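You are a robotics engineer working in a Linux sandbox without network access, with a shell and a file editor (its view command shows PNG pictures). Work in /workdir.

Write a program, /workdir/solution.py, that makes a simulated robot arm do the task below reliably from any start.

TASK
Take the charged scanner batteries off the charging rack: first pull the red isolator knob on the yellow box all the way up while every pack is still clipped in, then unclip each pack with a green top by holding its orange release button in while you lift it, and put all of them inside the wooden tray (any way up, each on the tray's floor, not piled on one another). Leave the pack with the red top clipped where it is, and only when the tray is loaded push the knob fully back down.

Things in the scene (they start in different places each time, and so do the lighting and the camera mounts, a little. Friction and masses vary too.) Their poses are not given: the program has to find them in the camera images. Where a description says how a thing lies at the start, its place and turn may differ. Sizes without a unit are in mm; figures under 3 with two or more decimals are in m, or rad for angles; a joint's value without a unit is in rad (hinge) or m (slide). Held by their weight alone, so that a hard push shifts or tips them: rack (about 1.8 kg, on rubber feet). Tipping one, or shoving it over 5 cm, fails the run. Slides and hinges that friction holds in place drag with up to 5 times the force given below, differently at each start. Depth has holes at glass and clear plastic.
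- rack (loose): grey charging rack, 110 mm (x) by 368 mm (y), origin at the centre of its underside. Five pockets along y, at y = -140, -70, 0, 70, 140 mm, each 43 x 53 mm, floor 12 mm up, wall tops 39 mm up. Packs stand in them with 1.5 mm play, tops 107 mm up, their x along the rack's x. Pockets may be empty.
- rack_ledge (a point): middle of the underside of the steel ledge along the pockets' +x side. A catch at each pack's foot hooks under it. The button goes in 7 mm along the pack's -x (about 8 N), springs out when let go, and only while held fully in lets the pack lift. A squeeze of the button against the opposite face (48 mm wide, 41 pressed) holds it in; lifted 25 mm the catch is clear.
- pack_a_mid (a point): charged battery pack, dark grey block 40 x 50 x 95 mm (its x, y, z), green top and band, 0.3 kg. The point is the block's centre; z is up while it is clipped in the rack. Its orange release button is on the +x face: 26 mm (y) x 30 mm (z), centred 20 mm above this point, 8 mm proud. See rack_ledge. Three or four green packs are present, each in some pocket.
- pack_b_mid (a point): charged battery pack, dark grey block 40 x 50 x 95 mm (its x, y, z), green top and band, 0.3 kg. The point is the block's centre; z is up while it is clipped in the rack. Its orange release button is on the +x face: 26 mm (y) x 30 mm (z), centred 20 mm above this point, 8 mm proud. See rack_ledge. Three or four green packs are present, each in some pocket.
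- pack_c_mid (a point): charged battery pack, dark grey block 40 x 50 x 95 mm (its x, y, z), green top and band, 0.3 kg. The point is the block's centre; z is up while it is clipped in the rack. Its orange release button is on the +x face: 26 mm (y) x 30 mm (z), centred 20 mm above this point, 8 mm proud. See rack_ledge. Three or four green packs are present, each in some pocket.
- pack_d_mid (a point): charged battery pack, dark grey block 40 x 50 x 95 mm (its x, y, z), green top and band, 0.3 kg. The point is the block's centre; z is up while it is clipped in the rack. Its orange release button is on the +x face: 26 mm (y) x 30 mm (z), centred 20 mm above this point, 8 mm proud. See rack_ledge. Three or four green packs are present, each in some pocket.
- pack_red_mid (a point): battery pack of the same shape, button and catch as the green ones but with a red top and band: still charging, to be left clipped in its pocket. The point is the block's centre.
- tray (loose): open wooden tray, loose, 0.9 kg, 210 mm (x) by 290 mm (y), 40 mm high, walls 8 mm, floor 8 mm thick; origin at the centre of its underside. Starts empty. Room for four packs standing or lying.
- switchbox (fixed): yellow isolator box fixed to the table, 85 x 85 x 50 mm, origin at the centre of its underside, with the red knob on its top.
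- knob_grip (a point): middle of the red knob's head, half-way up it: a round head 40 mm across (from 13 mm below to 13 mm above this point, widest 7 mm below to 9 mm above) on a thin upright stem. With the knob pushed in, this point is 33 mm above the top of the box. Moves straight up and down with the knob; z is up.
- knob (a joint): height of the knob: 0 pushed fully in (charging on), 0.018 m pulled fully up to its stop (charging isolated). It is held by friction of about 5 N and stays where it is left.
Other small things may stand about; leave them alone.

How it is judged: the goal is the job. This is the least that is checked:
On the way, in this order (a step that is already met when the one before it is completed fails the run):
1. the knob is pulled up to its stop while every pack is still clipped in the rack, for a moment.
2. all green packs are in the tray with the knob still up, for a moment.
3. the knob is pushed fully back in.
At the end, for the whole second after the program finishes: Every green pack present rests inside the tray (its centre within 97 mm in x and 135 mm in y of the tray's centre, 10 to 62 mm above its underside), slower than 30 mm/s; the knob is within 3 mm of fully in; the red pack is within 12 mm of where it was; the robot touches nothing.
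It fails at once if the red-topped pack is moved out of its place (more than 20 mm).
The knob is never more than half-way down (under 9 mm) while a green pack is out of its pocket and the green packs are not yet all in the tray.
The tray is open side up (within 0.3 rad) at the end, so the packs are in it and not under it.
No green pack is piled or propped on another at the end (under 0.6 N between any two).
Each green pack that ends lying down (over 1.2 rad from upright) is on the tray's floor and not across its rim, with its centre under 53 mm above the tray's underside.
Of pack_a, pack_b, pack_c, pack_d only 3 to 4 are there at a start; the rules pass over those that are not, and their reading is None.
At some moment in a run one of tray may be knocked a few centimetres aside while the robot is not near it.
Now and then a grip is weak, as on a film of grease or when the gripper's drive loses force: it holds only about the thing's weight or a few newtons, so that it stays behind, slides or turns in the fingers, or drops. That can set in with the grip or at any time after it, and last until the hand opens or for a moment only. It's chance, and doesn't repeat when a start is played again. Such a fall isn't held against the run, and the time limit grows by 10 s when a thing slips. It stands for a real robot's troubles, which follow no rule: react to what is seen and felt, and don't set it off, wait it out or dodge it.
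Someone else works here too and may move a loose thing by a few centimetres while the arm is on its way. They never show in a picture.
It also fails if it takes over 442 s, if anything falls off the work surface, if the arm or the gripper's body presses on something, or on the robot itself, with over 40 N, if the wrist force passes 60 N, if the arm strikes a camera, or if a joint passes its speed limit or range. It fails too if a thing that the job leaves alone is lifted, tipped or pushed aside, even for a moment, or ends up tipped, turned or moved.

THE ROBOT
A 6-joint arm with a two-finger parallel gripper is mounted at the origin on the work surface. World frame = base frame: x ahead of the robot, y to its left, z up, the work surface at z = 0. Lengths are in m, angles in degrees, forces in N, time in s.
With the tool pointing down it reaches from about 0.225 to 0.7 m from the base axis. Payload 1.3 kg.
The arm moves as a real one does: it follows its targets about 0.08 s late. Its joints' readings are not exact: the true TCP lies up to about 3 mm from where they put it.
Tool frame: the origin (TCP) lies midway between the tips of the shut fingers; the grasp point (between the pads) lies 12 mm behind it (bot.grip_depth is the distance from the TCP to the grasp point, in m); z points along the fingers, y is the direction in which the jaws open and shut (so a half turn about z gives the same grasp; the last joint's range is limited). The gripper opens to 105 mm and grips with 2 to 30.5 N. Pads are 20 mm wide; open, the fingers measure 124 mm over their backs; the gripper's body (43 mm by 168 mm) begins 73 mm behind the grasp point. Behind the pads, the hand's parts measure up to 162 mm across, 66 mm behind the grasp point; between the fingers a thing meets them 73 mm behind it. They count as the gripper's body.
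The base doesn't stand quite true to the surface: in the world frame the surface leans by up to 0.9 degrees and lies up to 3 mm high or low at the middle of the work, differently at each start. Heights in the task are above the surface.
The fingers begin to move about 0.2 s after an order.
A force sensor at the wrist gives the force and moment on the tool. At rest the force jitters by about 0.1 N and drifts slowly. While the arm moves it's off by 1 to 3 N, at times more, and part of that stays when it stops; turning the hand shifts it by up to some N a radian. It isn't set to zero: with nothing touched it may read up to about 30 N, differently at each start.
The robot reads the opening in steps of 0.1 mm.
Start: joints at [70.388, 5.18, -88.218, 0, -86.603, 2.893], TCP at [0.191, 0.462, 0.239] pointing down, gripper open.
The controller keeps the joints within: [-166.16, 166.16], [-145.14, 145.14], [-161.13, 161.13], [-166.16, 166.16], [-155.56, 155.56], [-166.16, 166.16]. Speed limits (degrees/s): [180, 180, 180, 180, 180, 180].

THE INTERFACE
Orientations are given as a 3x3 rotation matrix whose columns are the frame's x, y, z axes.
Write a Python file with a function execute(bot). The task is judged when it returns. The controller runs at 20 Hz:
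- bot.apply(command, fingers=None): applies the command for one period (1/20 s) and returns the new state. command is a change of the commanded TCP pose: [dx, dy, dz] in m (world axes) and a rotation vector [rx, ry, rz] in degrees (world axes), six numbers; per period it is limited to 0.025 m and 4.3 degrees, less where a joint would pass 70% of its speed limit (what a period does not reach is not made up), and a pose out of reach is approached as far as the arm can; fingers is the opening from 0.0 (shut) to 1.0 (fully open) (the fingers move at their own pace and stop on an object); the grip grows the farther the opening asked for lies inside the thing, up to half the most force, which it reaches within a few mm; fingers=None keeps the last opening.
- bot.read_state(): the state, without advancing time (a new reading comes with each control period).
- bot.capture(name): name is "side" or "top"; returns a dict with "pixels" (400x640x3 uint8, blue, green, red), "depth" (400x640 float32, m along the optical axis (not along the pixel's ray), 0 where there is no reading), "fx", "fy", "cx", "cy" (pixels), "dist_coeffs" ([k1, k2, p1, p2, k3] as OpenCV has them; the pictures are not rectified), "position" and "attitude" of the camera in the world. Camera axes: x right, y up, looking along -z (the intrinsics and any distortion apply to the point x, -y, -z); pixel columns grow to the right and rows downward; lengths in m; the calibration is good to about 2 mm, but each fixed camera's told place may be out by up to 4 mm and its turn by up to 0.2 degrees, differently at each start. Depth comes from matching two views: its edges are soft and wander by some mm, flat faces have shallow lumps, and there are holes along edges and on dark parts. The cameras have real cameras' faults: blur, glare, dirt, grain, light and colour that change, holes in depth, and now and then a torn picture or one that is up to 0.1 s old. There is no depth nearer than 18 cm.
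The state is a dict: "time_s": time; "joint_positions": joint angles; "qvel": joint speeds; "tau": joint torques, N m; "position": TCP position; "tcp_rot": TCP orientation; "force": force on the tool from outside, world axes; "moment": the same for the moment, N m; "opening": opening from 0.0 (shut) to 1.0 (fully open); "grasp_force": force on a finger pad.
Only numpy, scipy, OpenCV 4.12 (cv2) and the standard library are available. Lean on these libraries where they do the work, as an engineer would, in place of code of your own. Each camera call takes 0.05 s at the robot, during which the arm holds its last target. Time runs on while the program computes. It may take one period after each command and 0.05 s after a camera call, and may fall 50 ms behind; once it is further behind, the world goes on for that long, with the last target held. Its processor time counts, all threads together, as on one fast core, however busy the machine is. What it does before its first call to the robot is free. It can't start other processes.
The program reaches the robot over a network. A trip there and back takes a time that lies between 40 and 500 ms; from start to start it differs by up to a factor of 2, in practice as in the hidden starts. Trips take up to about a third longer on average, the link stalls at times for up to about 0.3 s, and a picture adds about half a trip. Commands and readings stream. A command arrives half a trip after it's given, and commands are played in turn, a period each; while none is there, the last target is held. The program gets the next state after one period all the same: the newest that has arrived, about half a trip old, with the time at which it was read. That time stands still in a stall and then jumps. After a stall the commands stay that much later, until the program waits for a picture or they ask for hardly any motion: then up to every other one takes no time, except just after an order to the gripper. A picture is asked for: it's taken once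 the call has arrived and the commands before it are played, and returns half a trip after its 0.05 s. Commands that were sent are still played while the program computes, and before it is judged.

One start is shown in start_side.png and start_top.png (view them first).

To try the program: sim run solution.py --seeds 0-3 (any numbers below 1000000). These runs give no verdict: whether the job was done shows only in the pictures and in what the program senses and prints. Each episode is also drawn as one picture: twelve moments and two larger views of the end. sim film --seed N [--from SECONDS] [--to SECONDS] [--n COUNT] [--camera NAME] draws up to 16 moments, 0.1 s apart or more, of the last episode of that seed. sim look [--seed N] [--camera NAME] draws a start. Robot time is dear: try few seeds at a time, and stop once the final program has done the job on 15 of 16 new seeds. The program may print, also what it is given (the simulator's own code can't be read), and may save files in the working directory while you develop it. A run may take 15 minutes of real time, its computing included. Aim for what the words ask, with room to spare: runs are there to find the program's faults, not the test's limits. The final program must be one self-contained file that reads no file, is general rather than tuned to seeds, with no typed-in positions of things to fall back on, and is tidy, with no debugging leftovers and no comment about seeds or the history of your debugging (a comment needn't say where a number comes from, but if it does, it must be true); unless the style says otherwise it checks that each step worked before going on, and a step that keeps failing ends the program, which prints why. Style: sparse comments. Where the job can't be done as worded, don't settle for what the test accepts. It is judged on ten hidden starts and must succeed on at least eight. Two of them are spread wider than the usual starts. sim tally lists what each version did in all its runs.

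View /workdir/start_side.png

View /workdir/start_top.png

```bash
cd /workdir; ls -la; sim --help; sim run --help; sim look --help; sim film --help; nproc; python3 -V
```

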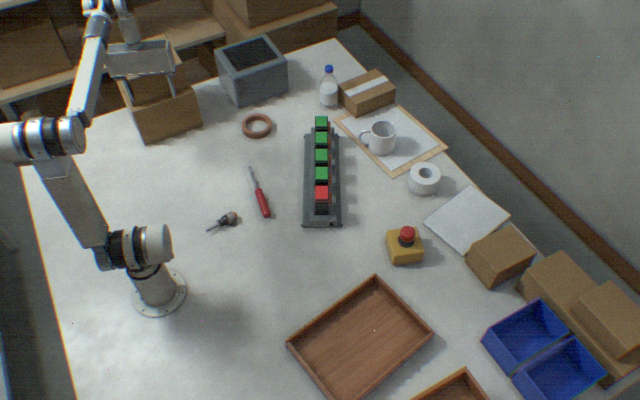

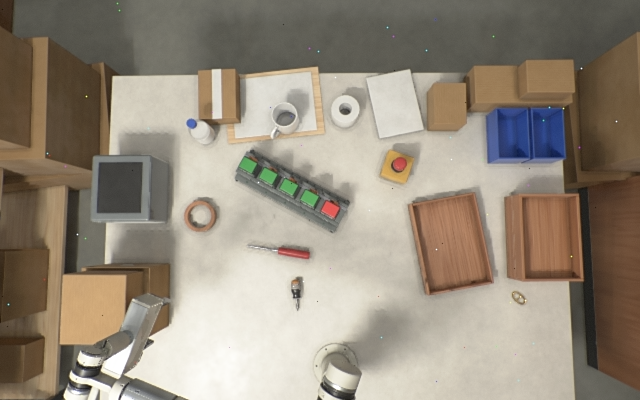

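```text
total 712
drwxr-xr-x  3 agent agent   4096 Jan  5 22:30 .
drwxr-xr-x 23 root  root    4096 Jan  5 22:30 ..
drwxr-xr-x  2 agent agent   4096 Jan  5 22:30 pics
-rw-r--r--  1 agent agent 408253 Jan  1  1970 start_side.png
-rw-r--r--  1 agent agent 304631 Jan  1  1970 start_top.png
usage: sim [-h] {run,look,film,tally} ...

positional arguments:
  {run,look,film,tally}

options:
  -h, --help            show this help message and exit
usage: sim run [-h] [--seeds SEEDS] [--film] program

positional arguments:
  program

options:
  -h, --help     show this help message and exit
  --seeds SEEDS
  --film
usage: sim look [-h] [--seed SEED] [--camera CAMERA]

options:
  -h, --help       show this help message and exit
  --seed SEED
  --camera CAMERA
usage: sim film [-h] [--seed SEED] [--from START] [--to STOP] [--n N]
                [--camera CAMERA]

options:
  -h, --help       show this help message and exit
  --seed SEED
  --from START
  --to STOP
  --n N
  --camera CAMERA
4
Python 3.13.15
```

```bash
cd /workdir; mkdir -p data; cat > grab.py <<'E'
import pickle, os, time, numpy as np
def execute(bot):
    s=bot.read_state()
    d={'state':s,'top':[],'side':[]}
    for i in range(3):
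        for c in('top','side'):
            d[c].append(bot.capture(c))
    print(bot.read_state(), bot.grip_depth)
    fn='/workdir/data/g_%.5f.pkl'%d['top'][0]['position'][0]
    print(fn)
    pickle.dump(d,open(fn,'wb'))
E
time sim run grab.py --seeds 0-11; ls data pics; sim tally
```

```text
seed 0: ran (4.13 s)
  peaks (forces smoothed over 0.04 s; joint_speed as a share of its limit): {'wrist_N': 0.02, 'joint_speed': 0.0}
  printed:
    {'time_s': 2.6917, 'joint_positions': array([ 7.03880722e+01,  5.21109800e+00, -8.82185056e+01,  6.89690659e-03,
           -8.66023359e+01,  2.89343230e+00]), 'qvel': array([0.03079876, 0.02580427, 0.05671258, 0.02550806, 0.03205249,
           0.0752121 ]), 'tau': array([-1.94378843e-02, -9.28955364e+00,  1.01657065e+01, -3.46259995e-01,
           -6.68974001e-03, -2.34941815e-03]), 'position': array([0.19134811, 0.46194784, 0.23821964]), 'tcp_rot': array([[ 3.82776398e-01,  9.23840971e-01, -3.00297800e-04],
           [ 9.23840848e-01, -3.82776505e-01, -4.84778155e-04],
           [-5.62804864e-04, -9.18657380e-05, -9.99999837e-01]]), 'force': array([  3.60641734,   6.51650924, -10.9964496 ]), 'moment': array([ 0.15266078, -0.1998213 , -0.06497849]), 'grasp_force': 0.0, 'opening': 1.000342661336379} 0.0115
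    /workdir/data/g_0.41511.pkl
seed 1: ran (3.4 s)
  peaks (forces smoothed over 0.04 s; joint_speed as a share of its limit): {'wrist_N': 0.02, 'joint_speed': 0.0}
  printed:
    {'time_s': 2.0083, 'joint_positions': array([ 7.03884173e+01,  5.21064215e+00, -8.83439298e+01,  7.40520373e-03,
           -8.66027215e+01,  2.89329168e+00]), 'qvel': array([-0.09137485,  0.07687734, -0.02625095,  0.02273061,  0.09434424,
           -0.01542418]), 'tau': array([-1.19107670e-01, -9.15472392e+00,  8.25573325e+00, -3.58727881e-01,
            9.60899675e-03, -7.57751718e-04]), 'position': array([0.19111225, 0.46130235, 0.23719625]), 'tcp_rot': array([[ 3.82767835e-01,  9.23843979e-01, -1.04296628e-03],
           [ 9.23840480e-01, -3.82769255e-01, -2.54272511e-03],
           [-2.74829671e-03,  9.73891463e-06, -9.99996223e-01]]), 'force': array([ 1.0682034 , -6.38821181, -3.05237861]), 'moment': array([-0.06547517,  0.02318622, -0.07802303]), 'grasp_force': 0.0, 'opening': 1.000342661336379} 0.0115
    /workdir/data/g_0.41444.pkl
seed 2: ran (3.84 s)
  peaks (forces smoothed over 0.04 s; joint_speed as a share of its limit): {'wrist_N': 0.02, 'joint_speed': 0.0}
  printed:
    {'time_s': 2.4167, 'joint_positions': array([ 7.03878334e+01,  5.21056403e+00, -8.83435739e+01,  6.90316803e-03,
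           -8.66023675e+01,  2.89333913e+00]), 'qvel': array([ 0.12812246, -0.0177213 ,  0.01541693,  0.04308434, -0.09025904,
           -0.04576886]), 'tau': array([ 1.92084328e-03, -1.31438386e+01,  8.23153439e+00, -3.41415941e-01,
           -1.06085789e-02, -6.27266553e-03]), 'position': array([0.19112053, 0.46130305, 0.23720014]), 'tcp_rot': array([[ 3.82777549e-01,  9.23839968e-01, -1.03013656e-03],
           [ 9.23836497e-01, -3.82778935e-01, -2.53269513e-03],
           [-2.73411956e-03,  1.77810854e-05, -9.99996262e-01]]), 'force': array([-0.40870148, -2.38758228, -9.45469175]), 'moment': array([ 0.08478245,  0.12176153, -0.03448125]), 'grasp_force': 0.0, 'opening': 1.000342661336379} 0.0115
    /workdir/data/g_0.40506.pkl
seed 3: ran (3.93 s)
  peaks (forces smoothed over 0.04 s; joint_speed as a share of its limit): {'wrist_N': 0.02, 'joint_speed': 0.0}
  printed:
    {'time_s': 2.5, 'joint_positions': array([ 7.03875051e+01,  5.21069649e+00, -8.83433709e+01,  6.52908072e-03,
           -8.66022748e+01,  2.89347376e+00]), 'qvel': array([ 0.01648642, -0.04790792,  0.02376224,  0.02670448,  0.04713727,
            0.11536452]), 'tau': array([ 1.22344506e-01, -1.31273500e+01,  8.22800583e+00, -3.22924325e-01,
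           -9.21829070e-03,  3.63724771e-03]), 'position': array([0.19112547, 0.46130286, 0.23720088]), 'tcp_rot': array([[ 3.82784659e-01,  9.23837030e-01, -1.02305502e-03],
           [ 9.23833560e-01, -3.82786026e-01, -2.53219237e-03],
           [-2.73094424e-03,  2.41518271e-05, -9.99996271e-01]]), 'force': array([ 3.0113466 , -0.13708605,  0.34119744]), 'moment': array([ 0.00308011, -0.04125401, -0.01517625]), 'grasp_force': 0.0, 'opening': 1.000342661336379} 0.0115
    /workdir/data/g_0.40401.pkl
seed 4: ran (3.49 s)
  peaks (forces smoothed over 0.04 s; joint_speed as a share of its limit): {'wrist_N': 0.02, 'joint_speed': 0.0}
  printed:
    {'time_s': 2.0917, 'joint_positions': array([ 7.03881760e+01,  5.21095472e+00, -8.83437520e+01,  7.11802659e-03,
           -8.66025528e+01,  2.89321866e+00]), 'qvel': array([ 0.00576848,  0.02762468,  0.02789831, -0.00390651,  0.01094165,
           -0.02616329]), 'tau': array([-7.78396116e-02, -9.15096650e+00,  8.25964817e+00, -3.50346687e-01,
            8.22061582e-03,  3.74575462e-03]), 'position': array([0.19111617, 0.46130285, 0.23719516]), 'tcp_rot': array([[ 3.82770276e-01,  9.23842973e-01, -1.03806506e-03],
           [ 9.23839471e-01, -3.82771683e-01, -2.54384218e-03],
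           [-2.74745263e-03,  1.47017000e-05, -9.99996226e-01]]), 'force': array([-7.73790203, -0.78730882, -2.40732543]), 'moment': array([ 0.00406808,  0.24901617, -0.09301421]), 'grasp_force': 0.0, 'opening': 1.000342661336379} 0.0115
    /workdir/data/g_0.41209.pkl
seed 5: ran (4.16 s)
  peaks (forces smoothed over 0.04 s; joint_speed as a share of its limit): {'wrist_N': 0.02, 'joint_speed': 0.0}
  printed:
    {'time_s': 2.7083, 'joint_positions': array([ 7.03880914e+01,  5.21078229e+00, -8.83433826e+01,  6.95773406e-03,
           -8.66021854e+01,  2.89339446e+00]), 'qvel': array([ 0.0239424 , -0.03470968,  0.03426936, -0.0232605 , -0.0943247 ,
           -0.05508194]), 'tau': array([-3.21281689e-02, -1.31631197e+01,  8.22461087e+00, -3.49495707e-01,
           -1.70454379e-02, -1.30277638e-03]), 'position': array([0.19111887, 0.46130589, 0.23719977]), 'tcp_rot': array([[ 3.82774336e-01,  9.23841300e-01, -1.03011166e-03],
           [ 9.23837836e-01, -3.82775722e-01, -2.52982958e-03],
           [-2.73146278e-03,  1.66977120e-05, -9.99996269e-01]]), 'force': array([ 1.39377586, -7.74732167, -1.52478325]), 'moment': array([-0.45735336, -0.14378379,  0.31679023]), 'grasp_force': 0.0, 'opening': 1.000342661336379} 0.0115
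    /workdir/data/g_0.40994.pkl
seed 6: ran (3.55 s)
  peaks (forces smoothed over 0.04 s; joint_speed as a share of its limit): {'wrist_N': 0.02, 'joint_speed': 0.0}
  printed:
    {'time_s': 2.15, 'joint_positions': array([ 7.03882535e+01,  5.21047568e+00, -8.83436851e+01,  7.20310726e-03,
           -8.66026921e+01,  2.89349368e+00]), 'qvel': array([0.00799899, 0.06810873, 0.01237155, 0.00764604, 0.00537991,
           0.04544117]), 'tau': array([-1.06651904e-01, -1.29925936e+01,  8.25029102e+00, -3.58792516e-01,
           -1.72649390e-03,  1.38514353e-03]), 'position': array([0.191115  , 0.46130283, 0.23719982]), 'tcp_rot': array([[ 3.82773548e-01,  9.23841618e-01, -1.03707583e-03],
           [ 9.23838136e-01, -3.82774952e-01, -2.53666055e-03],
           [-2.74043924e-03,  1.28763592e-05, -9.99996245e-01]]), 'force': array([-3.17106078,  8.74419343,  0.96140025]), 'moment': array([0.23044062, 0.08266433, 0.05901183]), 'grasp_force': 0.0, 'opening': 1.000342661336379} 0.0115
    /workdir/data/g_0.45067.pkl
seed 7: ran (4.08 s)
  peaks (forces smoothed over 0.04 s; joint_speed as a share of its limit): {'wrist_N': 0.01, 'joint_speed': 0.0}
  printed:
    {'time_s': 2.65, 'joint_positions': array([ 7.03878026e+01,  5.21081369e+00, -8.82184489e+01,  6.91907538e-03,
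           -8.66023798e+01,  2.89344951e+00]), 'qvel': array([ 0.03413613, -0.08875726,  0.05855361, -0.05397847, -0.01937581,
            0.03031312]), 'tau': array([ 3.63702354e-02, -1.32000001e+01,  1.01545068e+01, -3.36586941e-01,
           -1.48991594e-02,  1.65289558e-04]), 'position': array([0.19135018, 0.46194699, 0.23822257]), 'tcp_rot': array([[ 3.82781045e-01,  9.23839045e-01, -2.98922952e-04],
           [ 9.23838926e-01, -3.82781151e-01, -4.79761192e-04],
           [-5.57644193e-04, -9.25131686e-05, -9.99999840e-01]]), 'force': array([ 1.74970204, -5.96501327,  0.66310117]), 'moment': array([-0.12707895, -0.03622573,  0.00349432]), 'grasp_force': 0.0, 'opening': 1.000342661336379} 0.0115
    /workdir/data/g_0.38978.pkl
seed 8: ran (3.44 s)
  peaks (forces smoothed over 0.04 s; joint_speed as a share of its limit): {'wrist_N': 0.02, 'joint_speed': 0.0}
  printed:
    {'time_s': 2.0417, 'joint_positions': array([ 7.03879784e+01,  5.21070954e+00, -8.83438204e+01,  7.00218144e-03,
           -8.66026616e+01,  2.89343975e+00]), 'qvel': array([ 0.00658477, -0.00584067,  0.03811319,  0.05620754, -0.00164726,
            0.0383045 ]), 'tau': array([-4.70098293e-02, -9.17694591e+00,  8.25663021e+00, -3.45293120e-01,
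            4.86381856e-03, -5.96496640e-03]), 'position': array([0.19111797, 0.46130109, 0.2371968 ]), 'tcp_rot': array([[ 3.82776916e-01,  9.23840224e-01, -1.03577432e-03],
           [ 9.23836723e-01, -3.82778317e-01, -2.54339827e-03],
           [-2.74616557e-03,  1.66677941e-05, -9.99996229e-01]]), 'force': array([-0.07732596,  0.13796621,  5.4117993 ]), 'moment': array([-0.05204071,  0.08427897, -0.00424443]), 'grasp_force': 0.0, 'opening': 1.000342661336379} 0.0115
    /workdir/data/g_0.43570.pkl
seed 9: ran (3.54 s)
  peaks (forces smoothed over 0.04 s; joint_speed as a share of its limit): {'wrist_N': 0.03, 'joint_speed': 0.0}
  printed:
    {'time_s': 2.1333, 'joint_positions': array([ 7.03884131e+01,  5.21048312e+00, -8.83435605e+01,  6.85644413e-03,
           -8.66028161e+01,  2.89369695e+00]), 'qvel': array([-0.06190022, -0.01976673,  0.01741315,  0.02321487, -0.00873575,
           -0.09955089]), 'tau': array([-8.78292290e-02, -1.29079901e+01,  8.26000858e+00, -3.49496102e-01,
            7.57590597e-03, -3.39960337e-03]), 'position': array([0.19111536, 0.46130286, 0.23720099]), 'tcp_rot': array([[ 3.82773920e-01,  9.23841470e-01, -1.03141934e-03],
           [ 9.23837982e-01, -3.82775309e-01, -2.53880282e-03],
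           [-2.74025319e-03,  1.89231502e-05, -9.99996245e-01]]), 'force': array([-3.50266443, -2.30209878, -4.7018674 ]), 'moment': array([ 0.04911023, -0.10435309,  0.00556673]), 'grasp_force': 0.0, 'opening': 1.000342661336379} 0.0115
    /workdir/data/g_0.42049.pkl
seed 10: ran (3.97 s)
  peaks (forces smoothed over 0.04 s; joint_speed as a share of its limit): {'wrist_N': 0.02, 'joint_speed': 0.0}
  printed:
    {'time_s': 2.5417, 'joint_positions': array([ 7.03884392e+01,  5.21051829e+00, -8.83435202e+01,  7.15252107e-03,
           -8.66027690e+01,  2.89347416e+00]), 'qvel': array([-0.05531568, -0.0350713 , -0.00416103, -0.03820597,  0.00618234,
            0.01064666]), 'tau': array([-1.08023529e-01, -1.30361956e+01,  8.24281984e+00, -3.62982922e-01,
           -4.21292395e-04,  1.00336007e-04]), 'position': array([0.19111392, 0.46130387, 0.23720083]), 'tcp_rot': array([[ 3.82770191e-01,  9.23843010e-01, -1.03597221e-03],
           [ 9.23839529e-01, -3.82771593e-01, -2.53621547e-03],
           [-2.73960566e-03,  1.37155993e-05, -9.99996247e-01]]), 'force': array([ 2.39302711, 11.11701263,  6.75155638]), 'moment': array([-0.43639154, -0.0555728 ,  0.25246994]), 'grasp_force': 0.0, 'opening': 1.000342661336379} 0.0115
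    /workdir/data/g_0.44832.pkl
seed 11: ran (3.29 s)
  peaks (forces smoothed over 0.04 s; joint_speed as a share of its limit): {'wrist_N': 0.02, 'joint_speed': 0.0}
  printed:
    {'time_s': 1.9, 'joint_positions': array([ 7.03876599e+01,  5.21047582e+00, -8.83436650e+01,  6.66077771e-03,
           -8.66028060e+01,  2.89359102e+00]), 'qvel': array([-0.02237898,  0.02866081, -0.04827245, -0.07865454,  0.02489402,
            0.04573188]), 'tau': array([ 6.00752779e-02, -1.29843686e+01,  8.25688368e+00, -3.32508596e-01,
            5.13899412e-03, -7.59930142e-04]), 'position': array([0.19112216, 0.46129954, 0.23720032]), 'tcp_rot': array([[ 3.82784169e-01,  9.23837227e-01, -1.02875207e-03],
           [ 9.23833731e-01, -3.82785551e-01, -2.54136649e-03],
           [-2.74160040e-03,  2.23989967e-05, -9.99996242e-01]]), 'force': array([-5.23006962,  3.16529384, -3.9873156 ]), 'moment': array([-0.05702358, -0.01266863,  0.05424403]), 'grasp_force': 0.0, 'opening': 1.000342661336379} 0.0115
    /workdir/data/g_0.39942.pkl
12 run
data:
g_0.38978.pkl
g_0.39942.pkl
g_0.40401.pkl
g_0.40506.pkl
g_0.40994.pkl
g_0.41209.pkl
g_0.41444.pkl
g_0.41511.pkl
g_0.42049.pkl
g_0.43570.pkl
g_0.44832.pkl
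g_0.45067.pkl

pics:
version 1, grab.py: 12 runs, on seeds 0-11; peak wrist force 0 N, highest fall 0 mm, largest shift of a thing to be left alone 0 mm
The program as it stands hasn't run.

real	0m20.897s
user	0m0.024s
sys	0m0.000s
```

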